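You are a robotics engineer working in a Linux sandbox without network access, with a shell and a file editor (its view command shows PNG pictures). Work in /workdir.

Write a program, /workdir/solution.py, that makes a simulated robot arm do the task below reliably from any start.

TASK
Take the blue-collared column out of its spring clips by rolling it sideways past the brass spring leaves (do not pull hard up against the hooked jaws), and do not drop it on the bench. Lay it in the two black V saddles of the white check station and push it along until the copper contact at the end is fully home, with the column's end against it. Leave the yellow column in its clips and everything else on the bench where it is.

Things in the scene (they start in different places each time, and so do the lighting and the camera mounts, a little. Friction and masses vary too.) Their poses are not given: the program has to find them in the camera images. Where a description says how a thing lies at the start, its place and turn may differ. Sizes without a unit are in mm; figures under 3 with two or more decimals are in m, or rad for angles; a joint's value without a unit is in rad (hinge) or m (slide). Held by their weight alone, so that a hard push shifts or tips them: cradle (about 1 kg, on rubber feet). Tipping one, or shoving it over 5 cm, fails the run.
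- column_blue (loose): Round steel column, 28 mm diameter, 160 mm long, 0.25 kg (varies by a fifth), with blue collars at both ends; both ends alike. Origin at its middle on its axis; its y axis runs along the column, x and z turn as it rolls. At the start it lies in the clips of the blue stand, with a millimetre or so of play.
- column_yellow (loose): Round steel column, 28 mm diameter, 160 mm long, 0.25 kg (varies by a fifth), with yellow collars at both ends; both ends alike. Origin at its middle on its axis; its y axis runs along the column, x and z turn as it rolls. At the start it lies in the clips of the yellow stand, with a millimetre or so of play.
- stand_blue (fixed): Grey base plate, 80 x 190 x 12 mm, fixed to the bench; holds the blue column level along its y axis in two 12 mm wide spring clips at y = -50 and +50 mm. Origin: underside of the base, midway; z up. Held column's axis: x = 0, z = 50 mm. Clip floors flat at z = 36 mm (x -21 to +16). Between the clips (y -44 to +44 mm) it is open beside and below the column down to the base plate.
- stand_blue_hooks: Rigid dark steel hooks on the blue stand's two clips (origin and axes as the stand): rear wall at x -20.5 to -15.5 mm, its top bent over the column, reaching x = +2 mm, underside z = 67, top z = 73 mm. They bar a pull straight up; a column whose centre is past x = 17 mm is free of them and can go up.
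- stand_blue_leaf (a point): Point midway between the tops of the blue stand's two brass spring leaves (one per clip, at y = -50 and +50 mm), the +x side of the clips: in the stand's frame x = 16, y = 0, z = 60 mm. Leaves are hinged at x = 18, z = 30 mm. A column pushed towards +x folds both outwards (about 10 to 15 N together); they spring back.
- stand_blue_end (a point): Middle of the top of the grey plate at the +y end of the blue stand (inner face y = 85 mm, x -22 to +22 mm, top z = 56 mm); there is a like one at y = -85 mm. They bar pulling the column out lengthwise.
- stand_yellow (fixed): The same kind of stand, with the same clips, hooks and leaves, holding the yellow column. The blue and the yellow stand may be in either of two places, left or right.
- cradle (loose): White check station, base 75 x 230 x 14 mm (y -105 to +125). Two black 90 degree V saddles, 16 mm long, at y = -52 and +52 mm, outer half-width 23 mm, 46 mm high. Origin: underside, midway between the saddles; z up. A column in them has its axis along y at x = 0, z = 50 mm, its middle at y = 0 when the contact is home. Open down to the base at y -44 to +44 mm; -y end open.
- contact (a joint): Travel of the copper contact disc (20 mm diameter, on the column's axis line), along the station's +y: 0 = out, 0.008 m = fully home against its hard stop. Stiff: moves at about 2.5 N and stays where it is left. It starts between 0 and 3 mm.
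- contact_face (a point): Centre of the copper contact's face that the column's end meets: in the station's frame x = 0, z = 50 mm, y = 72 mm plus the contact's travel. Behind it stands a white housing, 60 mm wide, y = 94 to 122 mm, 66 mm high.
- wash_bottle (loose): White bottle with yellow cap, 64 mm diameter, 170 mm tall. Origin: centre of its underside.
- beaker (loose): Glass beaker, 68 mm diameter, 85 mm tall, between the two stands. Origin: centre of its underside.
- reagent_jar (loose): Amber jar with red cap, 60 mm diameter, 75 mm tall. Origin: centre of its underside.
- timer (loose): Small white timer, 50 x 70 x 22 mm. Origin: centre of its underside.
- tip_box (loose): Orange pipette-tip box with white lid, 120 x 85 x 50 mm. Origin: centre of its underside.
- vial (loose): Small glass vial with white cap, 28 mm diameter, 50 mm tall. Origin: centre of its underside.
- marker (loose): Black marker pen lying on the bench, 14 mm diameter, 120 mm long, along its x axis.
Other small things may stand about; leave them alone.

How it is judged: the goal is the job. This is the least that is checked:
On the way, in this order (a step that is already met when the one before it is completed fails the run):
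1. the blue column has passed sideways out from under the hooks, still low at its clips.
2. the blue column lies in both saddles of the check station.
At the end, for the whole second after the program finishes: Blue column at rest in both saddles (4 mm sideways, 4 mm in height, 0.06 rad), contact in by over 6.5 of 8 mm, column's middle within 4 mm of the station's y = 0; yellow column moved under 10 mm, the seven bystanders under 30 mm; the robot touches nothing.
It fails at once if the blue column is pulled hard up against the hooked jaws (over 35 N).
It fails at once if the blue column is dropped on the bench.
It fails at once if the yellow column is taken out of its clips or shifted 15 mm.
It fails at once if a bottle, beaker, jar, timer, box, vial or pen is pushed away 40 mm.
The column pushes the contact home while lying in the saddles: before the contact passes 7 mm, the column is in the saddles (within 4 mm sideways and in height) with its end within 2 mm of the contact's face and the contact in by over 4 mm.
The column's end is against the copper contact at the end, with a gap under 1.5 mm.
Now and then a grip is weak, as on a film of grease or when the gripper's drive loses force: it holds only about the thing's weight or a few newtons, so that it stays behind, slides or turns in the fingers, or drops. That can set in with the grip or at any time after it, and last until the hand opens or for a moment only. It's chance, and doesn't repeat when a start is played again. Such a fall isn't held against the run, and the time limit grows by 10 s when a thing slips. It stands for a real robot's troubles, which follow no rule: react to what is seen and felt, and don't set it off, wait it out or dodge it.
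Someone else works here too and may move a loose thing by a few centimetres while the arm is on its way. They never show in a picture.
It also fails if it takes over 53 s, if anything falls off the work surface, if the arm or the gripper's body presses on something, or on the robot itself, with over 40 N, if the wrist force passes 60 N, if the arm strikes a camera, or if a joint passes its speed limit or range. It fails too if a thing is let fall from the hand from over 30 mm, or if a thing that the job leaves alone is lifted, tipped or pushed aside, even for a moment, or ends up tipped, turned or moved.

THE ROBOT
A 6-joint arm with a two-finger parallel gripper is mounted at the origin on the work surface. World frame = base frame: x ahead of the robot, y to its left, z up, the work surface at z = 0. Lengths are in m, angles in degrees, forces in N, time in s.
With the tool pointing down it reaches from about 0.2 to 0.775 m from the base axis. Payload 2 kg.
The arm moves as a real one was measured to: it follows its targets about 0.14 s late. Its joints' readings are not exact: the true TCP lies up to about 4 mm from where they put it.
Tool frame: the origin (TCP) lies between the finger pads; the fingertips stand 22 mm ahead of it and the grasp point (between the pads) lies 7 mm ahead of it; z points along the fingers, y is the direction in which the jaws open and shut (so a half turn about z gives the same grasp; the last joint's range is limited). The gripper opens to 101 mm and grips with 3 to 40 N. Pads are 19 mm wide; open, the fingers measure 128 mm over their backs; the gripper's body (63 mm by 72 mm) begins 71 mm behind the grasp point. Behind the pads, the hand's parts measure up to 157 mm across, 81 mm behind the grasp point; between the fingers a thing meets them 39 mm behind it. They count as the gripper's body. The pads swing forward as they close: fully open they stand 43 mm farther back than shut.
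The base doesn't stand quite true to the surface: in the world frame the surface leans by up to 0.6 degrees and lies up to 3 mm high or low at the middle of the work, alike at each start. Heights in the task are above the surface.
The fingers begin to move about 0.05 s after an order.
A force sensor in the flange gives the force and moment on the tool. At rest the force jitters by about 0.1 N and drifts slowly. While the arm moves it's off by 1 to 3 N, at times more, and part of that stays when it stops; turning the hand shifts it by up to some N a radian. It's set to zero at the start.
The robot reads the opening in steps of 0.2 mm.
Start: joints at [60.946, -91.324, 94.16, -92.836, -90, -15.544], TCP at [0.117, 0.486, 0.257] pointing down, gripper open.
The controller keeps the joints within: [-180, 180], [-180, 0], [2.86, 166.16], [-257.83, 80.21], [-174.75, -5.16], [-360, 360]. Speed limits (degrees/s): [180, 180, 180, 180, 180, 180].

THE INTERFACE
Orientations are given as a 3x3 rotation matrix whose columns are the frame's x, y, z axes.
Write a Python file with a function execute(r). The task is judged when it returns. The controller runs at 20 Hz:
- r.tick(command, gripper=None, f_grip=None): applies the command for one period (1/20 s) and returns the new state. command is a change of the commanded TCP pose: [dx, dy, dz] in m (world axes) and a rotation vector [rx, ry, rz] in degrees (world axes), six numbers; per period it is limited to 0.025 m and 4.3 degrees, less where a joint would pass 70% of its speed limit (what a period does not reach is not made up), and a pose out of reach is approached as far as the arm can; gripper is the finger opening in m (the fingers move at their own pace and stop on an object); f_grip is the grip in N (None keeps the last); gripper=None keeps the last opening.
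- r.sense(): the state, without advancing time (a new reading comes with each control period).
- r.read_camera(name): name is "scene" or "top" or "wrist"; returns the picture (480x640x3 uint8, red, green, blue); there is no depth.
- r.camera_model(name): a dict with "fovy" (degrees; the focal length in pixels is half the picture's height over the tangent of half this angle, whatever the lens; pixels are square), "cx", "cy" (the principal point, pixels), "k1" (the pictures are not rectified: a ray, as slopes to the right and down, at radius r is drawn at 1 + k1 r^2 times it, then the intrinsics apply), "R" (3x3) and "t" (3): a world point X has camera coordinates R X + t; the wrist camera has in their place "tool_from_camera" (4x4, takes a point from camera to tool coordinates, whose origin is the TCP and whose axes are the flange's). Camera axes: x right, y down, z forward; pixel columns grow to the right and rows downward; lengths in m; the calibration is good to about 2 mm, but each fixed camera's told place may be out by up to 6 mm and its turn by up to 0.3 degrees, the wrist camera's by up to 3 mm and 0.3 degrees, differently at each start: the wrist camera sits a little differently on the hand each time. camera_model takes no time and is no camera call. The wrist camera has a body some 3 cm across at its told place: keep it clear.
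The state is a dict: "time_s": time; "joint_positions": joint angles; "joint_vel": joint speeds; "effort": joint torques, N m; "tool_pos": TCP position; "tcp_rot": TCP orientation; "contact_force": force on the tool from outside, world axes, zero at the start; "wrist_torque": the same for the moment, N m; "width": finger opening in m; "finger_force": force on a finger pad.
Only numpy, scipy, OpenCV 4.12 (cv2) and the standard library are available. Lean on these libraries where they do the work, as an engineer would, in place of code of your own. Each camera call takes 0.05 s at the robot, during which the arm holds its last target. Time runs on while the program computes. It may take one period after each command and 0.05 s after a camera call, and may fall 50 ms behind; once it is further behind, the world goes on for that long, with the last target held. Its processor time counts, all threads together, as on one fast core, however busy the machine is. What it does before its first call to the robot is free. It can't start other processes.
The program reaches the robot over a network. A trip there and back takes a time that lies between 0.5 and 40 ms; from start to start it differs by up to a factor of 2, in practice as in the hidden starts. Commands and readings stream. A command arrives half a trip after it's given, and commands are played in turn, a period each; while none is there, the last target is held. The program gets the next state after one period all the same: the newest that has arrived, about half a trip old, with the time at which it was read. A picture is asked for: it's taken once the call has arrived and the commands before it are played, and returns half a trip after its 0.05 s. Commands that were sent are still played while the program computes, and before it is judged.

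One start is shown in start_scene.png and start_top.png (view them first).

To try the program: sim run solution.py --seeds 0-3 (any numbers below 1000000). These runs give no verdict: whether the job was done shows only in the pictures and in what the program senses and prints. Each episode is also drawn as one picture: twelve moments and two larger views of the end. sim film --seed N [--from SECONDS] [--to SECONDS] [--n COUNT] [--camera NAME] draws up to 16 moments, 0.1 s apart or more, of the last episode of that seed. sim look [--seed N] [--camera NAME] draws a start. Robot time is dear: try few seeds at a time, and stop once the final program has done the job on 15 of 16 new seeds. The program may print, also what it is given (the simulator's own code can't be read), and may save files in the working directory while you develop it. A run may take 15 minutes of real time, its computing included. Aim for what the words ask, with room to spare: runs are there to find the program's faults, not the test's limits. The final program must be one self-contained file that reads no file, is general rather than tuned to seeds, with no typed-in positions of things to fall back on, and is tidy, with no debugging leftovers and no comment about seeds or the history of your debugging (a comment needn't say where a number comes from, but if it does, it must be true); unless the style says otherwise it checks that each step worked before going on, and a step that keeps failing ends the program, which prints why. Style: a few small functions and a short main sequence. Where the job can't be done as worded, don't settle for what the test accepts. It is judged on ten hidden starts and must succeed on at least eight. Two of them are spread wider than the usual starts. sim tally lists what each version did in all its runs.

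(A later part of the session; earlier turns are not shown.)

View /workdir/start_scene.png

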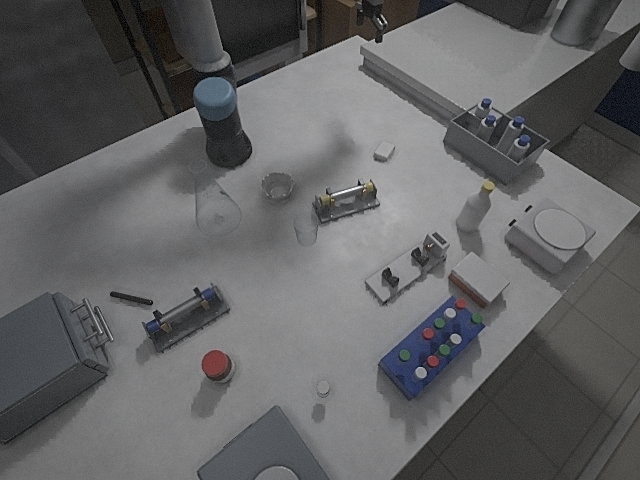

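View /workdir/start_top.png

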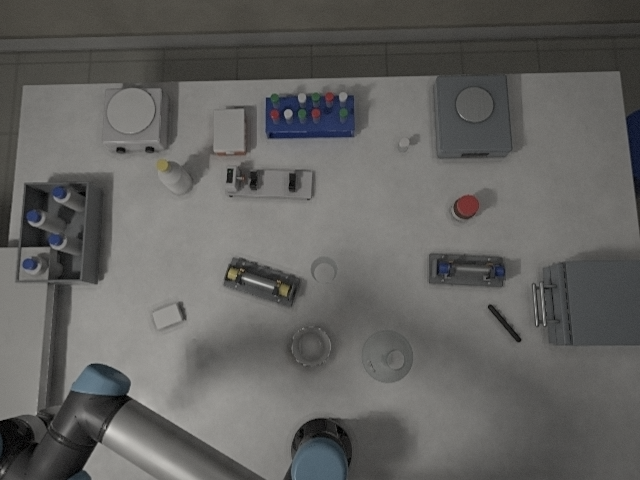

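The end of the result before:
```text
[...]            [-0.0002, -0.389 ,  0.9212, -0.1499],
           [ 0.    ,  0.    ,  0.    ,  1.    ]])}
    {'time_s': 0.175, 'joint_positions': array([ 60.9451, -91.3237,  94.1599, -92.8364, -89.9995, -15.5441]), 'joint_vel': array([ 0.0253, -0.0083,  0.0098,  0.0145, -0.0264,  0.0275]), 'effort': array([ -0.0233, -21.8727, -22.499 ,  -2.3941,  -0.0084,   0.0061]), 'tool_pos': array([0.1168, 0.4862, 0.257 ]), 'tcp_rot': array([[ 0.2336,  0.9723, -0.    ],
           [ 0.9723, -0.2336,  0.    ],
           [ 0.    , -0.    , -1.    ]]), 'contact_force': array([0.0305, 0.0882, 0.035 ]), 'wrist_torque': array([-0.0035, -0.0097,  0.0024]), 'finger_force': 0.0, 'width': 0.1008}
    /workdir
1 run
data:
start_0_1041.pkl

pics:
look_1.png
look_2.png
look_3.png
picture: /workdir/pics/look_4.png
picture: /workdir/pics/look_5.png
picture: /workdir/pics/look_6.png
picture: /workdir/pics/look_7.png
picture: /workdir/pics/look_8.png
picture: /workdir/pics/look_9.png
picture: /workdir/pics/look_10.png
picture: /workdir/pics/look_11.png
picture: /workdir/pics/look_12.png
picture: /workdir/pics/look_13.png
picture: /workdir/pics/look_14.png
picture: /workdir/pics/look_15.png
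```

```bash
cd /workdir; python3 -c "
import cv2,numpy as np
im=[cv2.imread('pics/look_%d.png'%i)[40:420] for i in range(4,16)]
cv2.imwrite('data/m1.png',np.vstack([np.hstack(im[i:i+2]) for i in range(0,6,2)]))
cv2.imwrite('data/m2.png',np.vstack([np.hstack(im[i:i+2]) for i in range(6,12,2)]))
"
```

View /workdir/data/m1.png

View /workdir/data/m2.png

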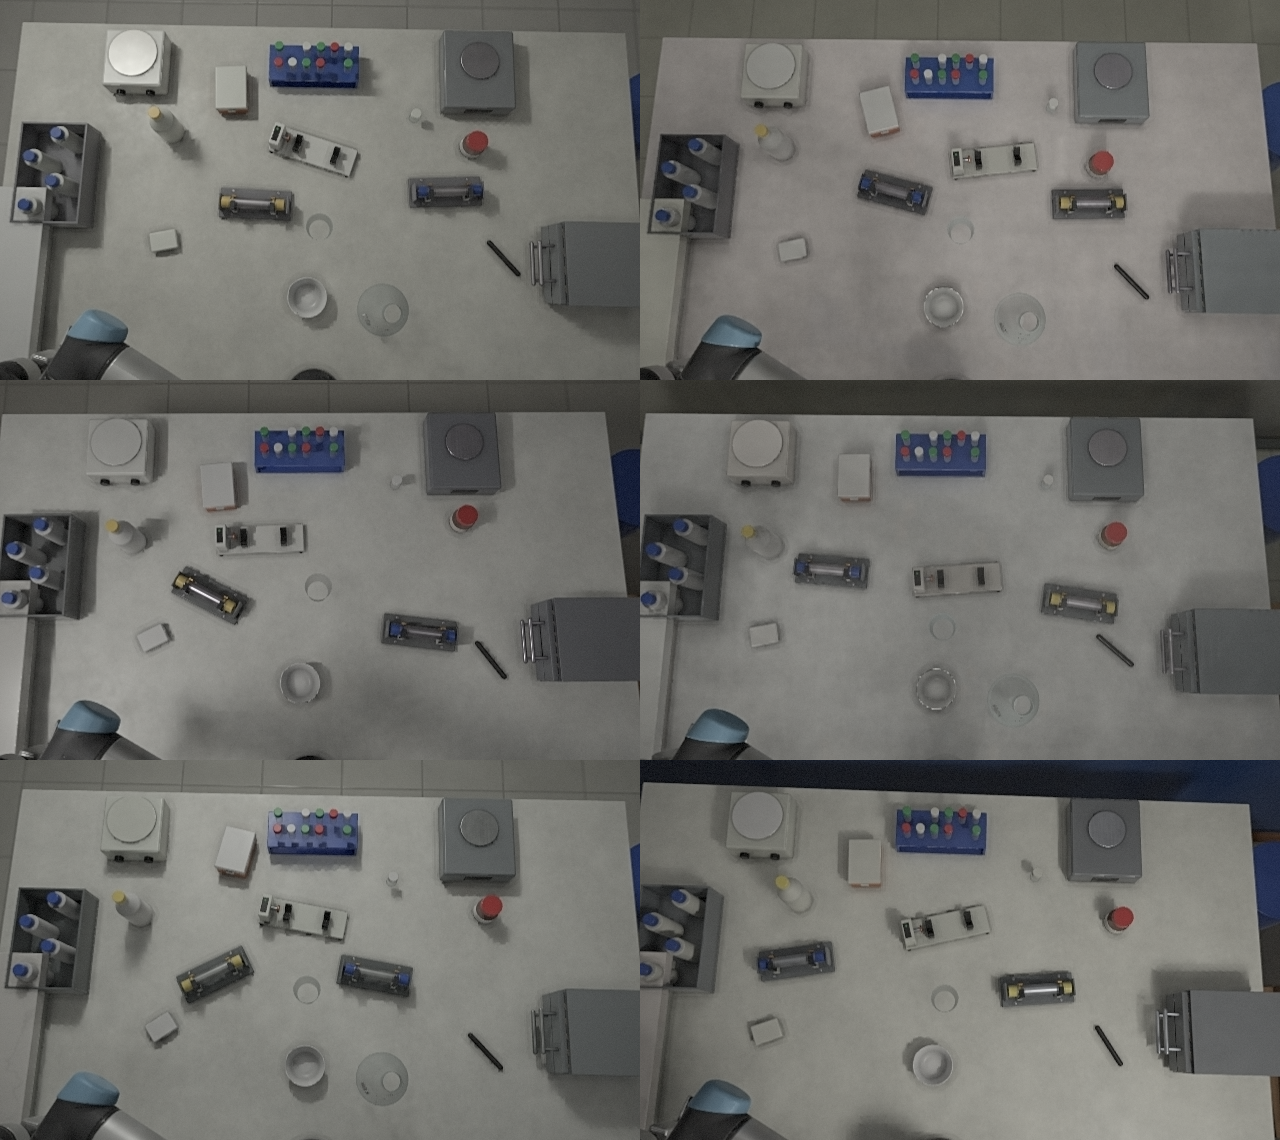

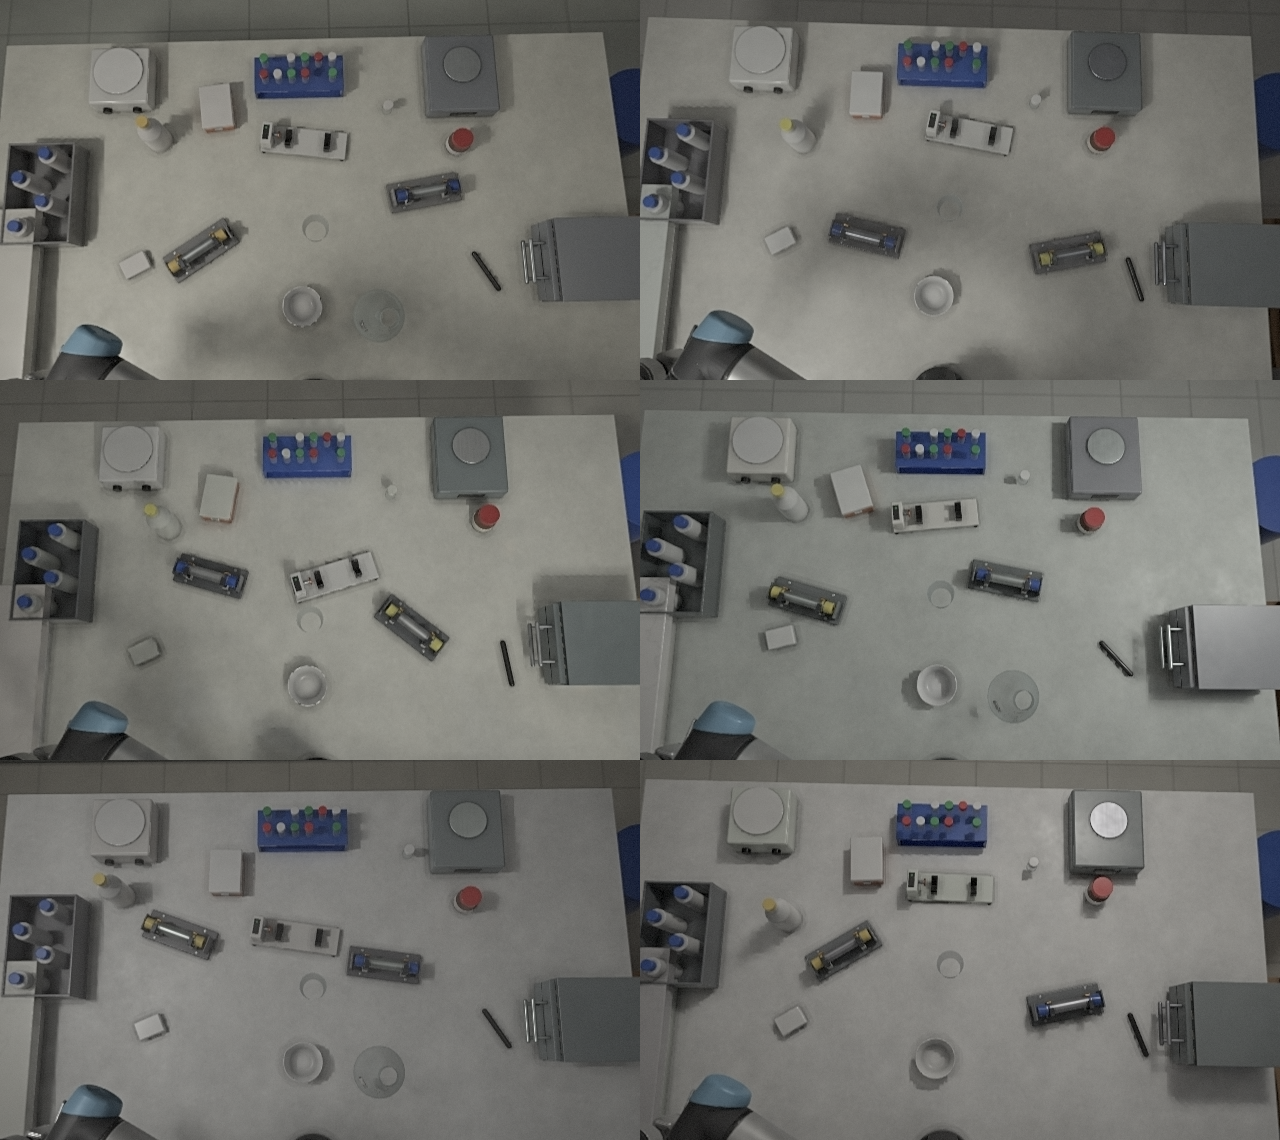

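```bash
cd /workdir; cat > dev/lib.py <<'E'
import numpy as np, cv2
from scipy.spatial.transform import Rotation as Rot
class View:
    def __init__(s, img, m, state=None):
        s.img=img; s.m=m
        s.f=240/np.tan(np.radians(m['fovy'])/2)
        if 'R' in m: s.R,s.t=np.array(m['R']),np.array(m['t'])
        else:
            T=np.eye(4);T[:3,:3]=state['tcp_rot'];T[:3,3]=state['tool_pos']
            T=np.linalg.inv(T@m['tool_from_camera']); s.R,s.t=T[:3,:3],T[:3,3]
    def project(s,X):
        c=X@s.R.T+s.t; p=c[...,:2]/c[...,2:]
        return p*(1+s.m['k1']*(p**2).sum(-1,keepdims=True))*s.f+[s.m['cx'],s.m['cy']]
    def ortho(s,xs,ys,z):
        X=np.stack(np.broadcast_arrays(xs[:,None],ys[None],z),-1)
        return cv2.remap(s.img,s.project(X).astype(np.float32),None,cv2.INTER_LINEAR)
E
cat > dev/t1.py <<'E'
import sys; sys.path.insert(0,'dev')
from lib import *; import pickle,glob
d=pickle.load(open(glob.glob('data/start_0*')[0],'rb'))
o=[]
for n in ('top','scene'):
    v=View(d[n],d[n+'_m'])
    o.append(v.ortho(np.arange(.8,.2,-.001),np.arange(.55,-.55,-.001),.05))
cv2.imwrite('data/o.png',np.vstack(o)[...,::-1])
E
python3 dev/t1.py
```

View /workdir/data/o.png

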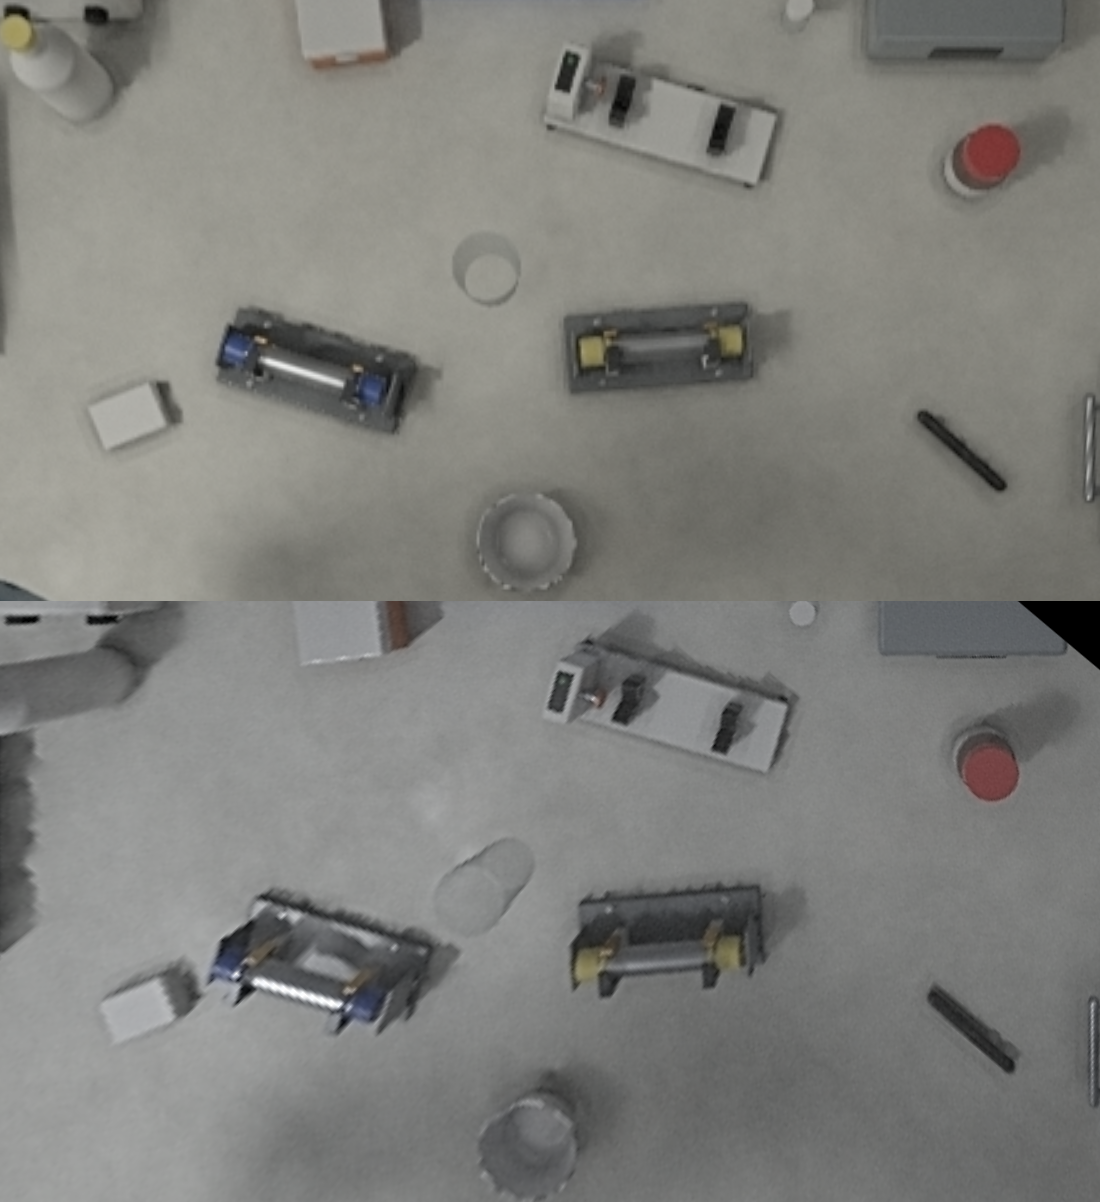

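```bash
cd /workdir; cat >> dev/lib.py <<'E'

def blobs(mask,lo,hi):
    n,l,st,c=cv2.connectedComponentsWithStats(mask.astype(np.uint8))
    return [(c[i],st[i,4]) for i in range(1,n) if lo<=st[i,4]<=hi]
XS=np.arange(.2,.8,.002);YS=np.arange(-.5,.5,.002)
def coarse(v):
    import itertools
    o=v.ortho(XS,YS,.05).astype(float)
    W=lambda c:np.array([.2+c[1]*.002,-.5+c[0]*.002])
    b=[W(c) for c,a in blobs((o[...,2]-o[...,0])/(o.sum(-1)+20)>.1,40,400)]
    p,q=min(itertools.combinations(b,2),key=lambda z:abs(np.linalg.norm(z[0]-z[1])-.137))
    if p[1]<q[1]:p,q=q,p
    col=((p+q)/2,(p-q)/np.linalg.norm(p-q))
    g=o.mean(-1); b=[W(c) for c,a in blobs(g<.35*np.median(g),60,500)]
    best=min(itertools.permutations(b,3),key=lambda z:abs(np.linalg.norm(z[0]-z[1])-.104)+np.linalg.norm(z[1]+(z[1]-z[0])*.56-z[2]))
    p,q=best[1],best[0]
    return col,((p+q)/2,(p-q)/np.linalg.norm(p-q))
def down(a):
    x=np.array([a[0],a[1],0.]);z=np.array([0,0,-1.]);return np.c_[x,np.cross(z,x),z]
class Arm:
    def __init__(s,r):
        s.r=r;s.s=r.sense();s.p=s.s['tool_pos'].copy();s.R=s.s['tcp_rot'].copy();s.log=[]
    def step(s,p,R,**k):
        s.s=s.r.tick(np.r_[p-s.p,Rot.from_matrix(R@s.R.T).as_rotvec(degrees=True)],**k);s.p=np.array(p);s.R=R
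        s.log.append(dict(s.s,cmd=s.p))
    def wait(s,t,**k):
        for _ in range(round(t*20)):s.step(s.p,s.R,**k)
    def move(s,p,R=None,v=.3,**k):
        p=np.array(p);p0,R0=s.p,s.R;w=Rot.from_matrix((R0 if R is None else R)@R0.T).as_rotvec()
        n=int(np.ceil(20*max(1.57*np.linalg.norm(p-p0)/v,1.57*np.linalg.norm(w)/1.2,.4)))
        for i in range(1,n+1):
            u=.5-.5*np.cos(np.pi*i/n);s.step(p0+u*(p-p0),Rot.from_rotvec(u*w).as_matrix()@R0,**k)
E
cat > dev/probe1.py <<'E'
import sys; sys.path.insert(0,'/workdir/dev')
from lib import *
import pickle,os
def execute(r):
    np.set_printoptions(precision=4,suppress=True,linewidth=150)
    shots=[]
    def snap(n):
        im=r.read_camera(n);shots.append((n,im,r.camera_model(n),r.sense()));return View(*shots[-1][1:])
    a=Arm(r)
    col,st=coarse(snap('top'));snap('scene');print(col,st)
    for (c,d),L in ((col,((-.05,0,.2),(-.04,0,.13),(-.03,0,.10),(0,0,.10))),(st,((-.03,0,.2),(-.016,0,.14),(-.016,.05,.14),(-.016,0,.10)))):
        a.move(np.r_[a.p[:2],.22])
        for u,w,z in L:
            a.move(np.r_[c+u*d+w*np.array([d[1],-d[0]]),z],down(d));a.wait(.4,gripper=.06);snap('wrist');print(a.p-a.s['tool_pos'],a.s['contact_force'],a.s['width'],a.s['time_s'])
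    snap('top');snap('scene')
    pickle.dump((shots,a.log),open('data/p1_%d.pkl'%len(os.listdir('data')),'wb'))
E
sim run dev/probe1.py --seeds 0-1; ls data
```

```text
seed 0: ran (13.4 s)
  peaks (forces smoothed over 0.04 s; joint_speed as a share of its limit): {'wrist_N': 1.45, 'joint_speed': 0.28}
  printed:
    (array([0.4313, 0.2471]), array([0.2964, 0.9551])) (array([ 0.6872, -0.1218]), array([0.2939, 0.9558]))
    [ 0. -0. -0.] [ 0.7623 -0.0011 -0.2627] 0.0656 3.1167
    [ 0.      0.     -0.0001] [ 0.583  -0.2643  0.3039] 0.060000000000000005 3.975
    [ 0.  0. -0.] [0.3789 0.0507 0.3212] 0.060000000000000005 4.8417
    [0. 0. 0.] [ 0.6167 -0.616  -0.0795] 0.060000000000000005 5.7083
    [ 0. -0.  0.] [0.1547 0.1298 0.0106] 0.060000000000000005 9.325
    [ 0.      0.     -0.0001] [0.7012 0.234  0.465 ] 0.060000000000000005 10.1917
    [ 0.0001 -0.      0.    ] [ 0.4332 -0.1068 -0.2205] 0.060000000000000005 11.0583
    [-0.0001  0.     -0.0001] [ 1.2988 -0.2446  0.072 ] 0.060000000000000005 11.9167
seed 1: ran (14.67 s)
  peaks (forces smoothed over 0.04 s; joint_speed as a share of its limit): {'wrist_N': 1.45, 'joint_speed': 0.33}
  printed:
    (array([ 0.5287, -0.2111]), array([-0.27  ,  0.9629])) (array([0.6827, 0.0444]), array([-0.1497,  0.9887]))
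    [ 0. -0.  0.] [2.5089 3.7433 0.2209] 0.0656 5.4167
    [ 0.     -0.     -0.0001] [ 2.2054  3.2436 -0.018 ] 0.060000000000000005 6.2833
    [ 0.  0. -0.] [2.7892 3.0583 0.4858] 0.060000000000000005 7.15
    [-0.  0. -0.] [2.7107 2.6879 0.4472] 0.060000000000000005 8.0167
    [ 0.  0. -0.] [2.0773 2.0588 0.2194] 0.060000000000000005 10.5833
    [ 0.      0.     -0.0001] [2.2287 1.9887 0.231 ] 0.060000000000000005 11.45
    [0.0001 0.     0.    ] [1.7102 2.2545 0.1359] 0.060000000000000005 12.3167
    [-0.0001 -0.     -0.0001] [2.3126 2.3001 0.3477] 0.060000000000000005 13.1833
seed 0 drawn, picture: /workdir/pics/film_3_0.png
seed 1 drawn, picture: /workdir/pics/film_3_1.png
2 run
m1.png
m2.png
o.png
p1_4.pkl
p1_5.pkl
start_0_1041.pkl
```

```bash
cd /workdir; python3 -c "
import cv2,numpy as np,pickle
for k in (4,5):
    s,l=pickle.load(open('data/p1_%d.pkl'%k,'rb'))
    im=[x[1][...,::-1] for x in s[2:]]
    cv2.imwrite('data/w%d.png'%k,np.vstack([np.hstack(im[i:i+2]) for i in range(0,8,2)]))
"
```

View /workdir/data/w4.png

View /workdir/data/w5.png

View /workdir/pics/film_3_0.png

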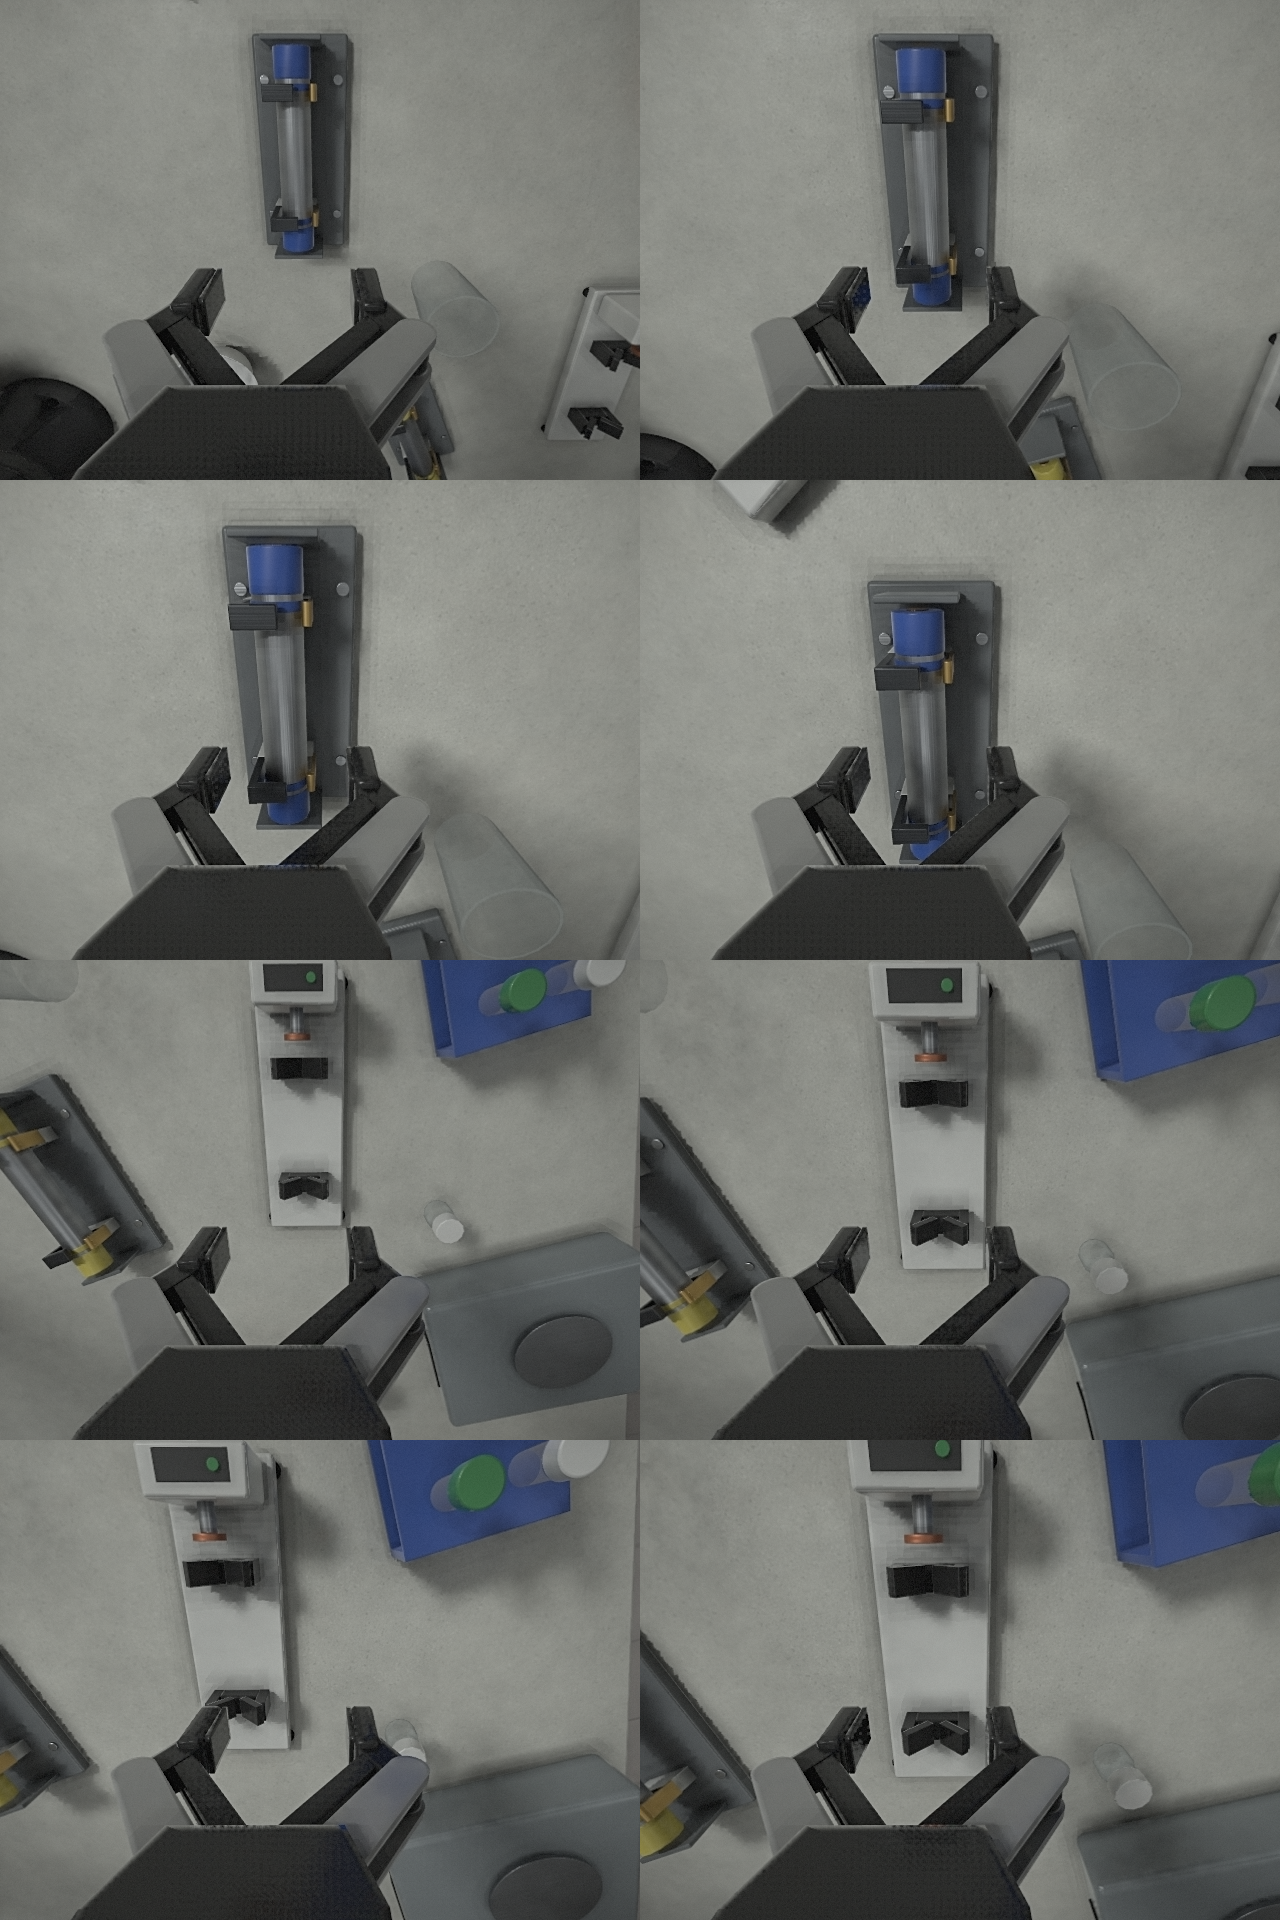

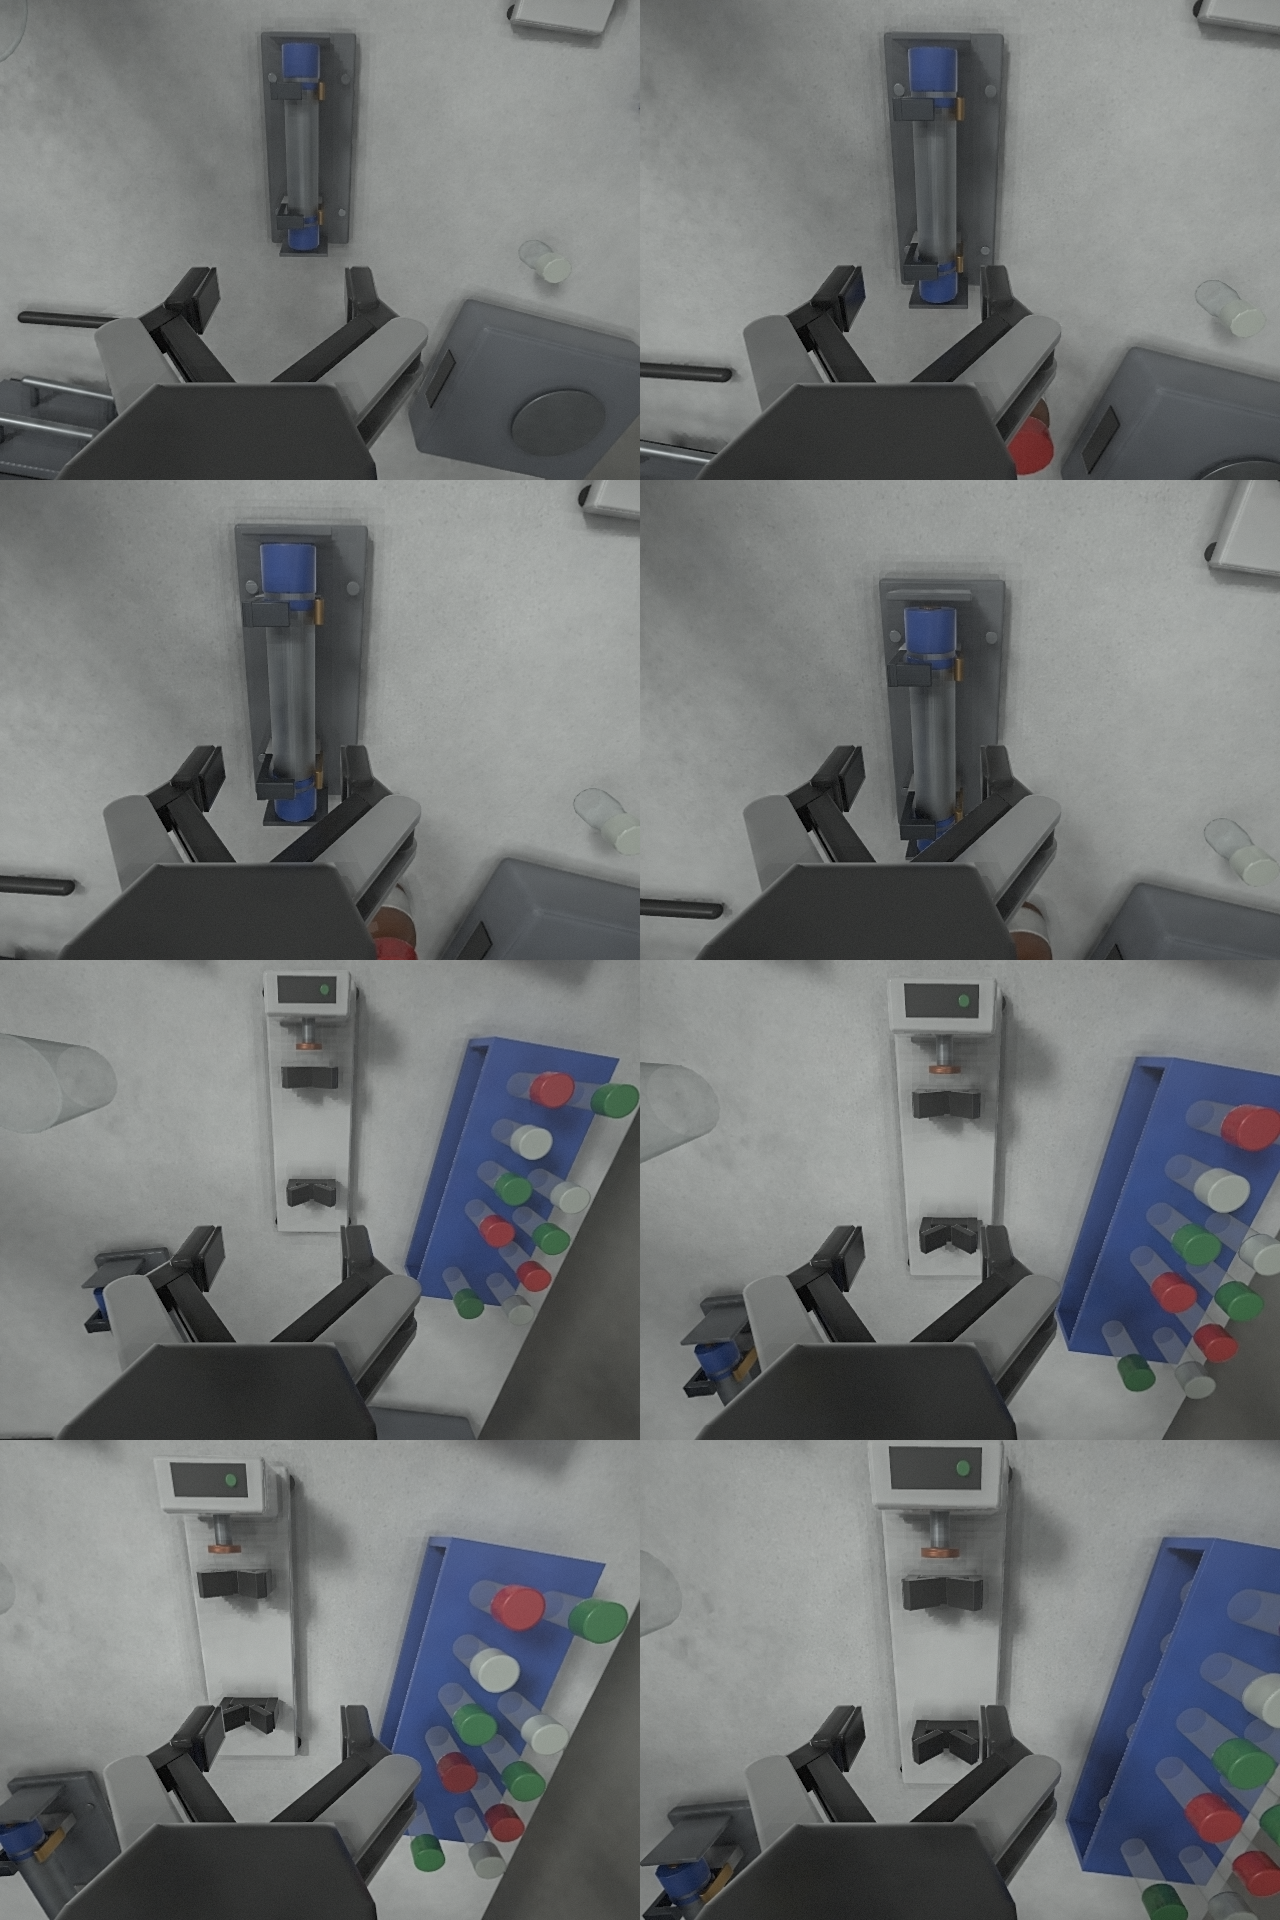

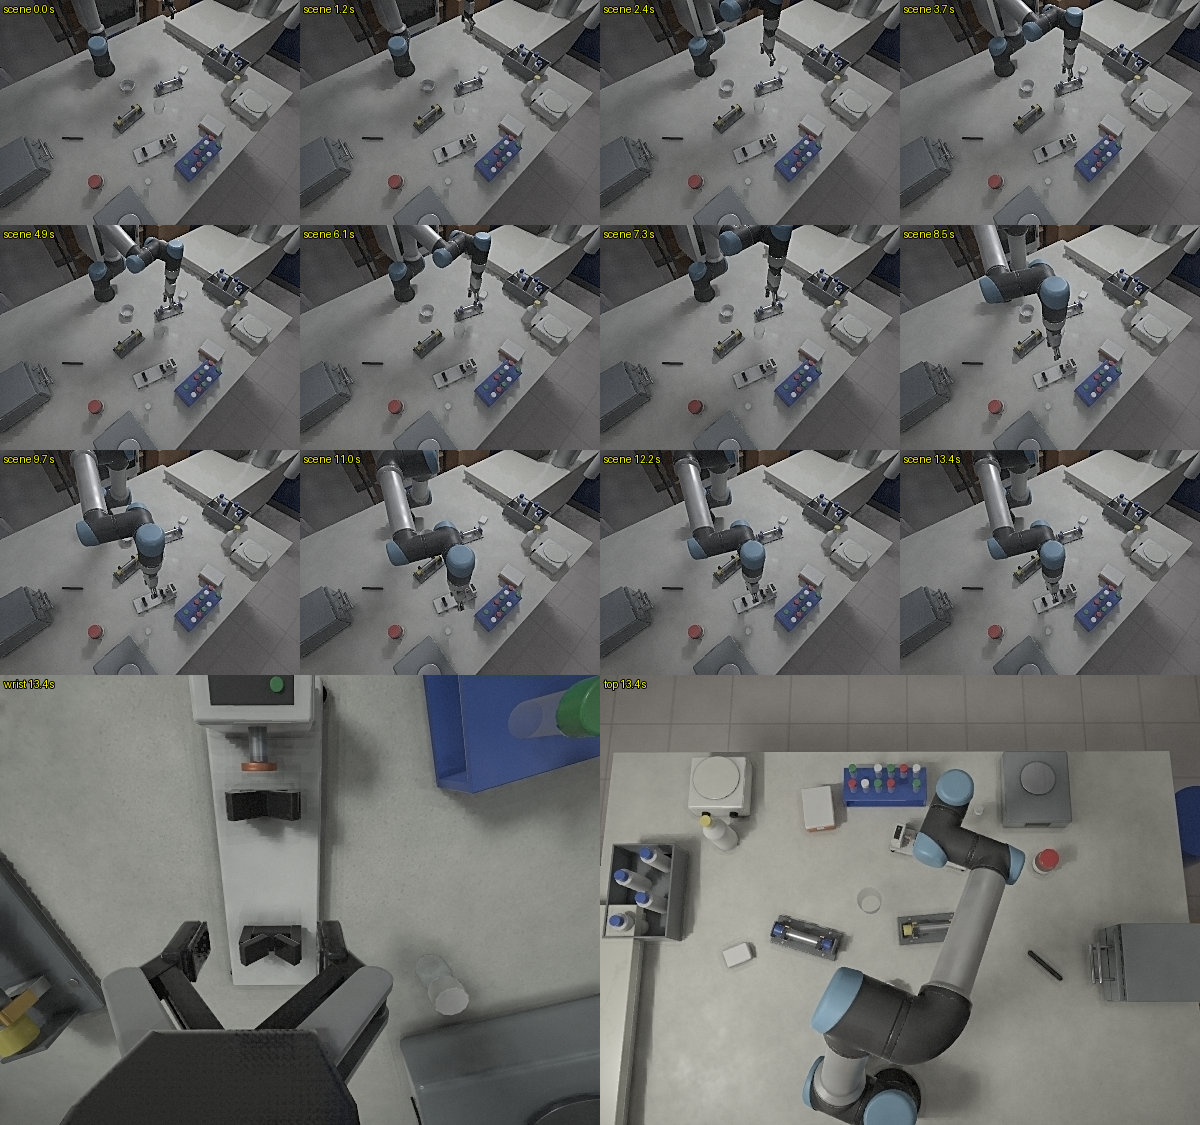

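```bash
cd /workdir; cat > dev/t2.py <<'E'
import sys; sys.path.insert(0,'dev')
from lib import *; import pickle,glob
o=[]
for k,i,z in ((4,4,.05),(5,4,.05),(4,9,.04),(5,9,.04)):
    s,l=pickle.load(open('data/p1_%d.pkl'%k,'rb'))
    v=View(*s[i][1:]); st=s[i][3]
    a,b=np.meshgrid(np.arange(.14,-.1,-.00025),np.arange(-.045,.045,.00025),indexing='ij')
    X=st['tool_pos']+(a[...,None]+(.03 if i==4 else .016))*st['tcp_rot'][:,0]+b[...,None]*st['tcp_rot'][:,1];X[...,2]=z
    im=cv2.remap(v.img,v.project(X).astype(np.float32),None,cv2.INTER_CUBIC)
    for y in range(0,960,40):
        cv2.line(im,(0,y),(12,y),(255,0,0));cv2.putText(im,str(140-y//4),(14,y+4),0,.4,(255,0,0))
    o.append(im)
cv2.imwrite('data/o.png',np.hstack(o)[...,::-1])
s,l=pickle.load(open('data/p1_5.pkl','rb'))
import numpy as np
np.set_printoptions(precision=3,suppress=True,linewidth=150)
for e in l[100:215:2]: print('%.2f'%e['time_s'],e['cmd'],(e['tool_pos']-e['cmd'])*1000,e['contact_force'],e['width'])
E
python3 dev/t2.py
```

View /workdir/data/o.png

```text
5.17 [ 0.542 -0.259  0.2  ] [-0.2    0.32  -0.027] [2.291 3.559 0.181] 0.0952
5.27 [ 0.542 -0.259  0.2  ] [-0.056  0.08  -0.032] [2.322 3.896 0.24 ] 0.0858
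5.37 [ 0.542 -0.259  0.2  ] [-0.021  0.016 -0.018] [2.438 3.819 0.521] 0.07300000000000001
5.53 [ 0.542 -0.259  0.197] [ 0.106 -0.36   2.646] [2.527 3.652 0.759] 0.060000000000000005
5.63 [ 0.541 -0.256  0.178] [ 0.918 -2.708 19.031] [2.723 3.729 1.817] 0.060000000000000005
5.73 [ 0.54  -0.253  0.152] [ 1.677 -4.796 32.612] [1.954 4.237 1.482] 0.060000000000000005
5.83 [ 0.54  -0.25   0.133] [ 1.516 -4.305 29.122] [2.767 3.143 0.286] 0.060000000000000005
5.93 [ 0.539 -0.25   0.13 ] [ 0.458 -1.645 11.722] [ 2.451  3.366 -1.472] 0.060000000000000005
6.03 [ 0.539 -0.25   0.13 ] [-0.041 -0.295  2.874] [2.411 2.537 0.266] 0.060000000000000005
6.13 [ 0.539 -0.25   0.13 ] [-0.022 -0.063  0.69 ] [2.774 3.455 0.015] 0.060000000000000005
6.23 [ 0.539 -0.25   0.13 ] [-0.009 -0.008  0.158] [2.35  3.358 0.019] 0.060000000000000005
6.40 [ 0.539 -0.249  0.129] [ 0.101 -0.371  1.147] [2.133 3.146 0.381] 0.060000000000000005
6.50 [ 0.539 -0.247  0.121] [ 0.81  -2.656  8.15 ] [2.656 2.555 0.594] 0.060000000000000005
6.60 [ 0.538 -0.243  0.109] [ 1.414 -4.59  13.981] [2.555 3.075 0.275] 0.060000000000000005
6.70 [ 0.537 -0.24   0.101] [ 1.226 -4.084 12.492] [1.11  1.357 0.806] 0.060000000000000005
6.80 [ 0.537 -0.24   0.1  ] [ 0.402 -1.599  5.037] [ 2.097  3.755 -1.555] 0.060000000000000005
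6.90 [ 0.537 -0.24   0.1  ] [ 0.085 -0.389  1.311] [ 2.539  3.161 -0.271] 0.060000000000000005
7.00 [ 0.537 -0.24   0.1  ] [-0.004 -0.071  0.291] [2.762 3.208 0.283] 0.060000000000000005
7.10 [ 0.537 -0.24   0.1  ] [ 0.004 -0.021  0.075] [2.776 2.983 0.269] 0.060000000000000005
7.27 [ 0.536 -0.239  0.1  ] [ 0.316 -1.106  0.019] [2.89  2.88  0.418] 0.060000000000000005
7.37 [ 0.534 -0.231  0.1  ] [ 2.167 -7.811 -0.023] [2.326 2.119 0.789] 0.060000000000000005
7.47 [ 0.531 -0.22   0.1  ] [  3.713 -13.364  -0.066] [3.009 1.843 0.91 ] 0.060000000000000005
7.57 [ 0.529 -0.212  0.1  ] [  3.369 -12.008  -0.049] [ 1.84   2.521 -0.26 ] 0.060000000000000005
7.67 [ 0.529 -0.211  0.1  ] [ 1.436 -4.922  0.022] [ 2.315  2.172 -0.074] 0.060000000000000005
7.77 [ 0.529 -0.211  0.1  ] [ 0.455 -1.299  0.109] [2.643 2.797 0.714] 0.060000000000000005
7.87 [ 0.529 -0.211  0.1  ] [ 0.124 -0.293  0.039] [2.517 2.908 0.275] 0.060000000000000005
7.97 [ 0.529 -0.211  0.1  ] [ 0.039 -0.074  0.014] [2.967 2.67  0.213] 0.060000000000000005
8.13 [ 0.529 -0.211  0.102] [ 0.006 -0.006 -1.728] [2.783 2.806 0.128] 0.060000000000000005
8.23 [ 0.529 -0.211  0.115] [ -0.15    0.093 -13.398] [ 2.427  3.485 -1.529] 0.060000000000000005
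8.33 [ 0.529 -0.211  0.139] [ -0.215   0.139 -27.603] [ 1.954  2.855 -1.376] 0.060000000000000005
8.43 [ 0.529 -0.211  0.167] [ -0.007  -0.01  -36.928] [ 2.784  3.504 -0.967] 0.060000000000000005
8.53 [ 0.529 -0.211  0.194] [  0.315  -0.222 -38.094] [ 1.479  3.35  -0.599] 0.060000000000000005
8.63 [ 0.529 -0.211  0.213] [  0.513  -0.358 -30.584] [2.206 3.742 0.304] 0.060000000000000005
8.73 [ 0.529 -0.211  0.22 ] [  0.521  -0.364 -16.088] [3.25  2.743 0.154] 0.060000000000000005
8.83 [ 0.531 -0.208  0.22 ] [-1.375 -2.775 -4.308] [2.421 2.452 0.919] 0.060000000000000005
8.93 [ 0.536 -0.201  0.219] [-5.692 -8.483 -0.309] [ 1.349  2.606 -0.668] 0.060000000000000005
9.03 [ 0.545 -0.188  0.218] [-10.402 -15.06    1.088] [ 1.988  1.742 -0.462] 0.060000000000000005
9.13 [ 0.557 -0.171  0.216] [-14.724 -21.293   1.773] [1.44  2.486 0.621] 0.060000000000000005
9.23 [ 0.571 -0.151  0.215] [-18.364 -26.63    2.384] [2.62  2.346 0.791] 0.060000000000000005
9.33 [ 0.587 -0.128  0.213] [-21.143 -30.763   2.768] [1.709 1.838 0.413] 0.060000000000000005
9.43 [ 0.604 -0.104  0.211] [-22.928 -33.477   3.039] [1.825 2.788 0.796] 0.060000000000000005
9.53 [ 0.621 -0.08   0.208] [-23.632 -34.61    3.169] [ 0.983  2.747 -0.35 ] 0.060000000000000005
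9.63 [ 0.637 -0.056  0.206] [-23.258 -34.123   3.14 ] [0.988 2.009 0.029] 0.060000000000000005
9.73 [ 0.652 -0.035  0.204] [-21.803 -32.007   2.962] [2.942 2.174 0.431] 0.060000000000000005
9.83 [ 0.665 -0.016  0.203] [-19.339 -28.377   2.617] [2.785 2.026 0.657] 0.060000000000000005
9.93 [ 0.676 -0.001  0.201] [-15.982 -23.394   2.146] [ 2.763  2.753 -0.546] 0.060000000000000005
10.03 [0.683 0.009 0.201] [-11.889 -17.325   1.553] [ 2.777  2.177 -0.138] 0.060000000000000005
10.13 [0.687 0.014 0.2  ] [ -7.228 -10.461   0.882] [2.992 2.349 0.424] 0.060000000000000005
10.23 [0.687 0.015 0.2  ] [-2.679 -3.787  0.321] [2.319 2.351 0.893] 0.060000000000000005
10.33 [0.687 0.015 0.2  ] [-0.72  -0.922 -0.016] [ 2.287  2.089 -0.14 ] 0.060000000000000005
10.43 [0.687 0.015 0.2  ] [-0.165 -0.211 -0.038] [2.015 2.112 0.529] 0.060000000000000005
10.53 [0.687 0.015 0.2  ] [-0.045 -0.043 -0.021] [ 2.163  2.044 -0.027] 0.060000000000000005
10.70 [0.687 0.015 0.198] [ 0.079 -0.528  2.262] [2.022 2.088 0.445] 0.060000000000000005
10.80 [0.687 0.019 0.181] [ 0.735 -3.784 16.342] [1.511 2.514 1.25 ] 0.060000000000000005
10.90 [0.686 0.024 0.159] [ 1.402 -6.512 28.067] [2.082 2.522 2.261] 0.060000000000000005
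11.00 [0.685 0.028 0.142] [ 1.246 -5.847 25.063] [2.013 0.982 0.551] 0.060000000000000005
11.10 [0.685 0.029 0.14 ] [ 0.324 -2.342 10.023] [ 1.49   2.356 -0.605] 0.060000000000000005
11.20 [0.685 0.029 0.14 ] [-0.104 -0.558  2.389] [1.892 2.419 0.16 ] 0.060000000000000005
```

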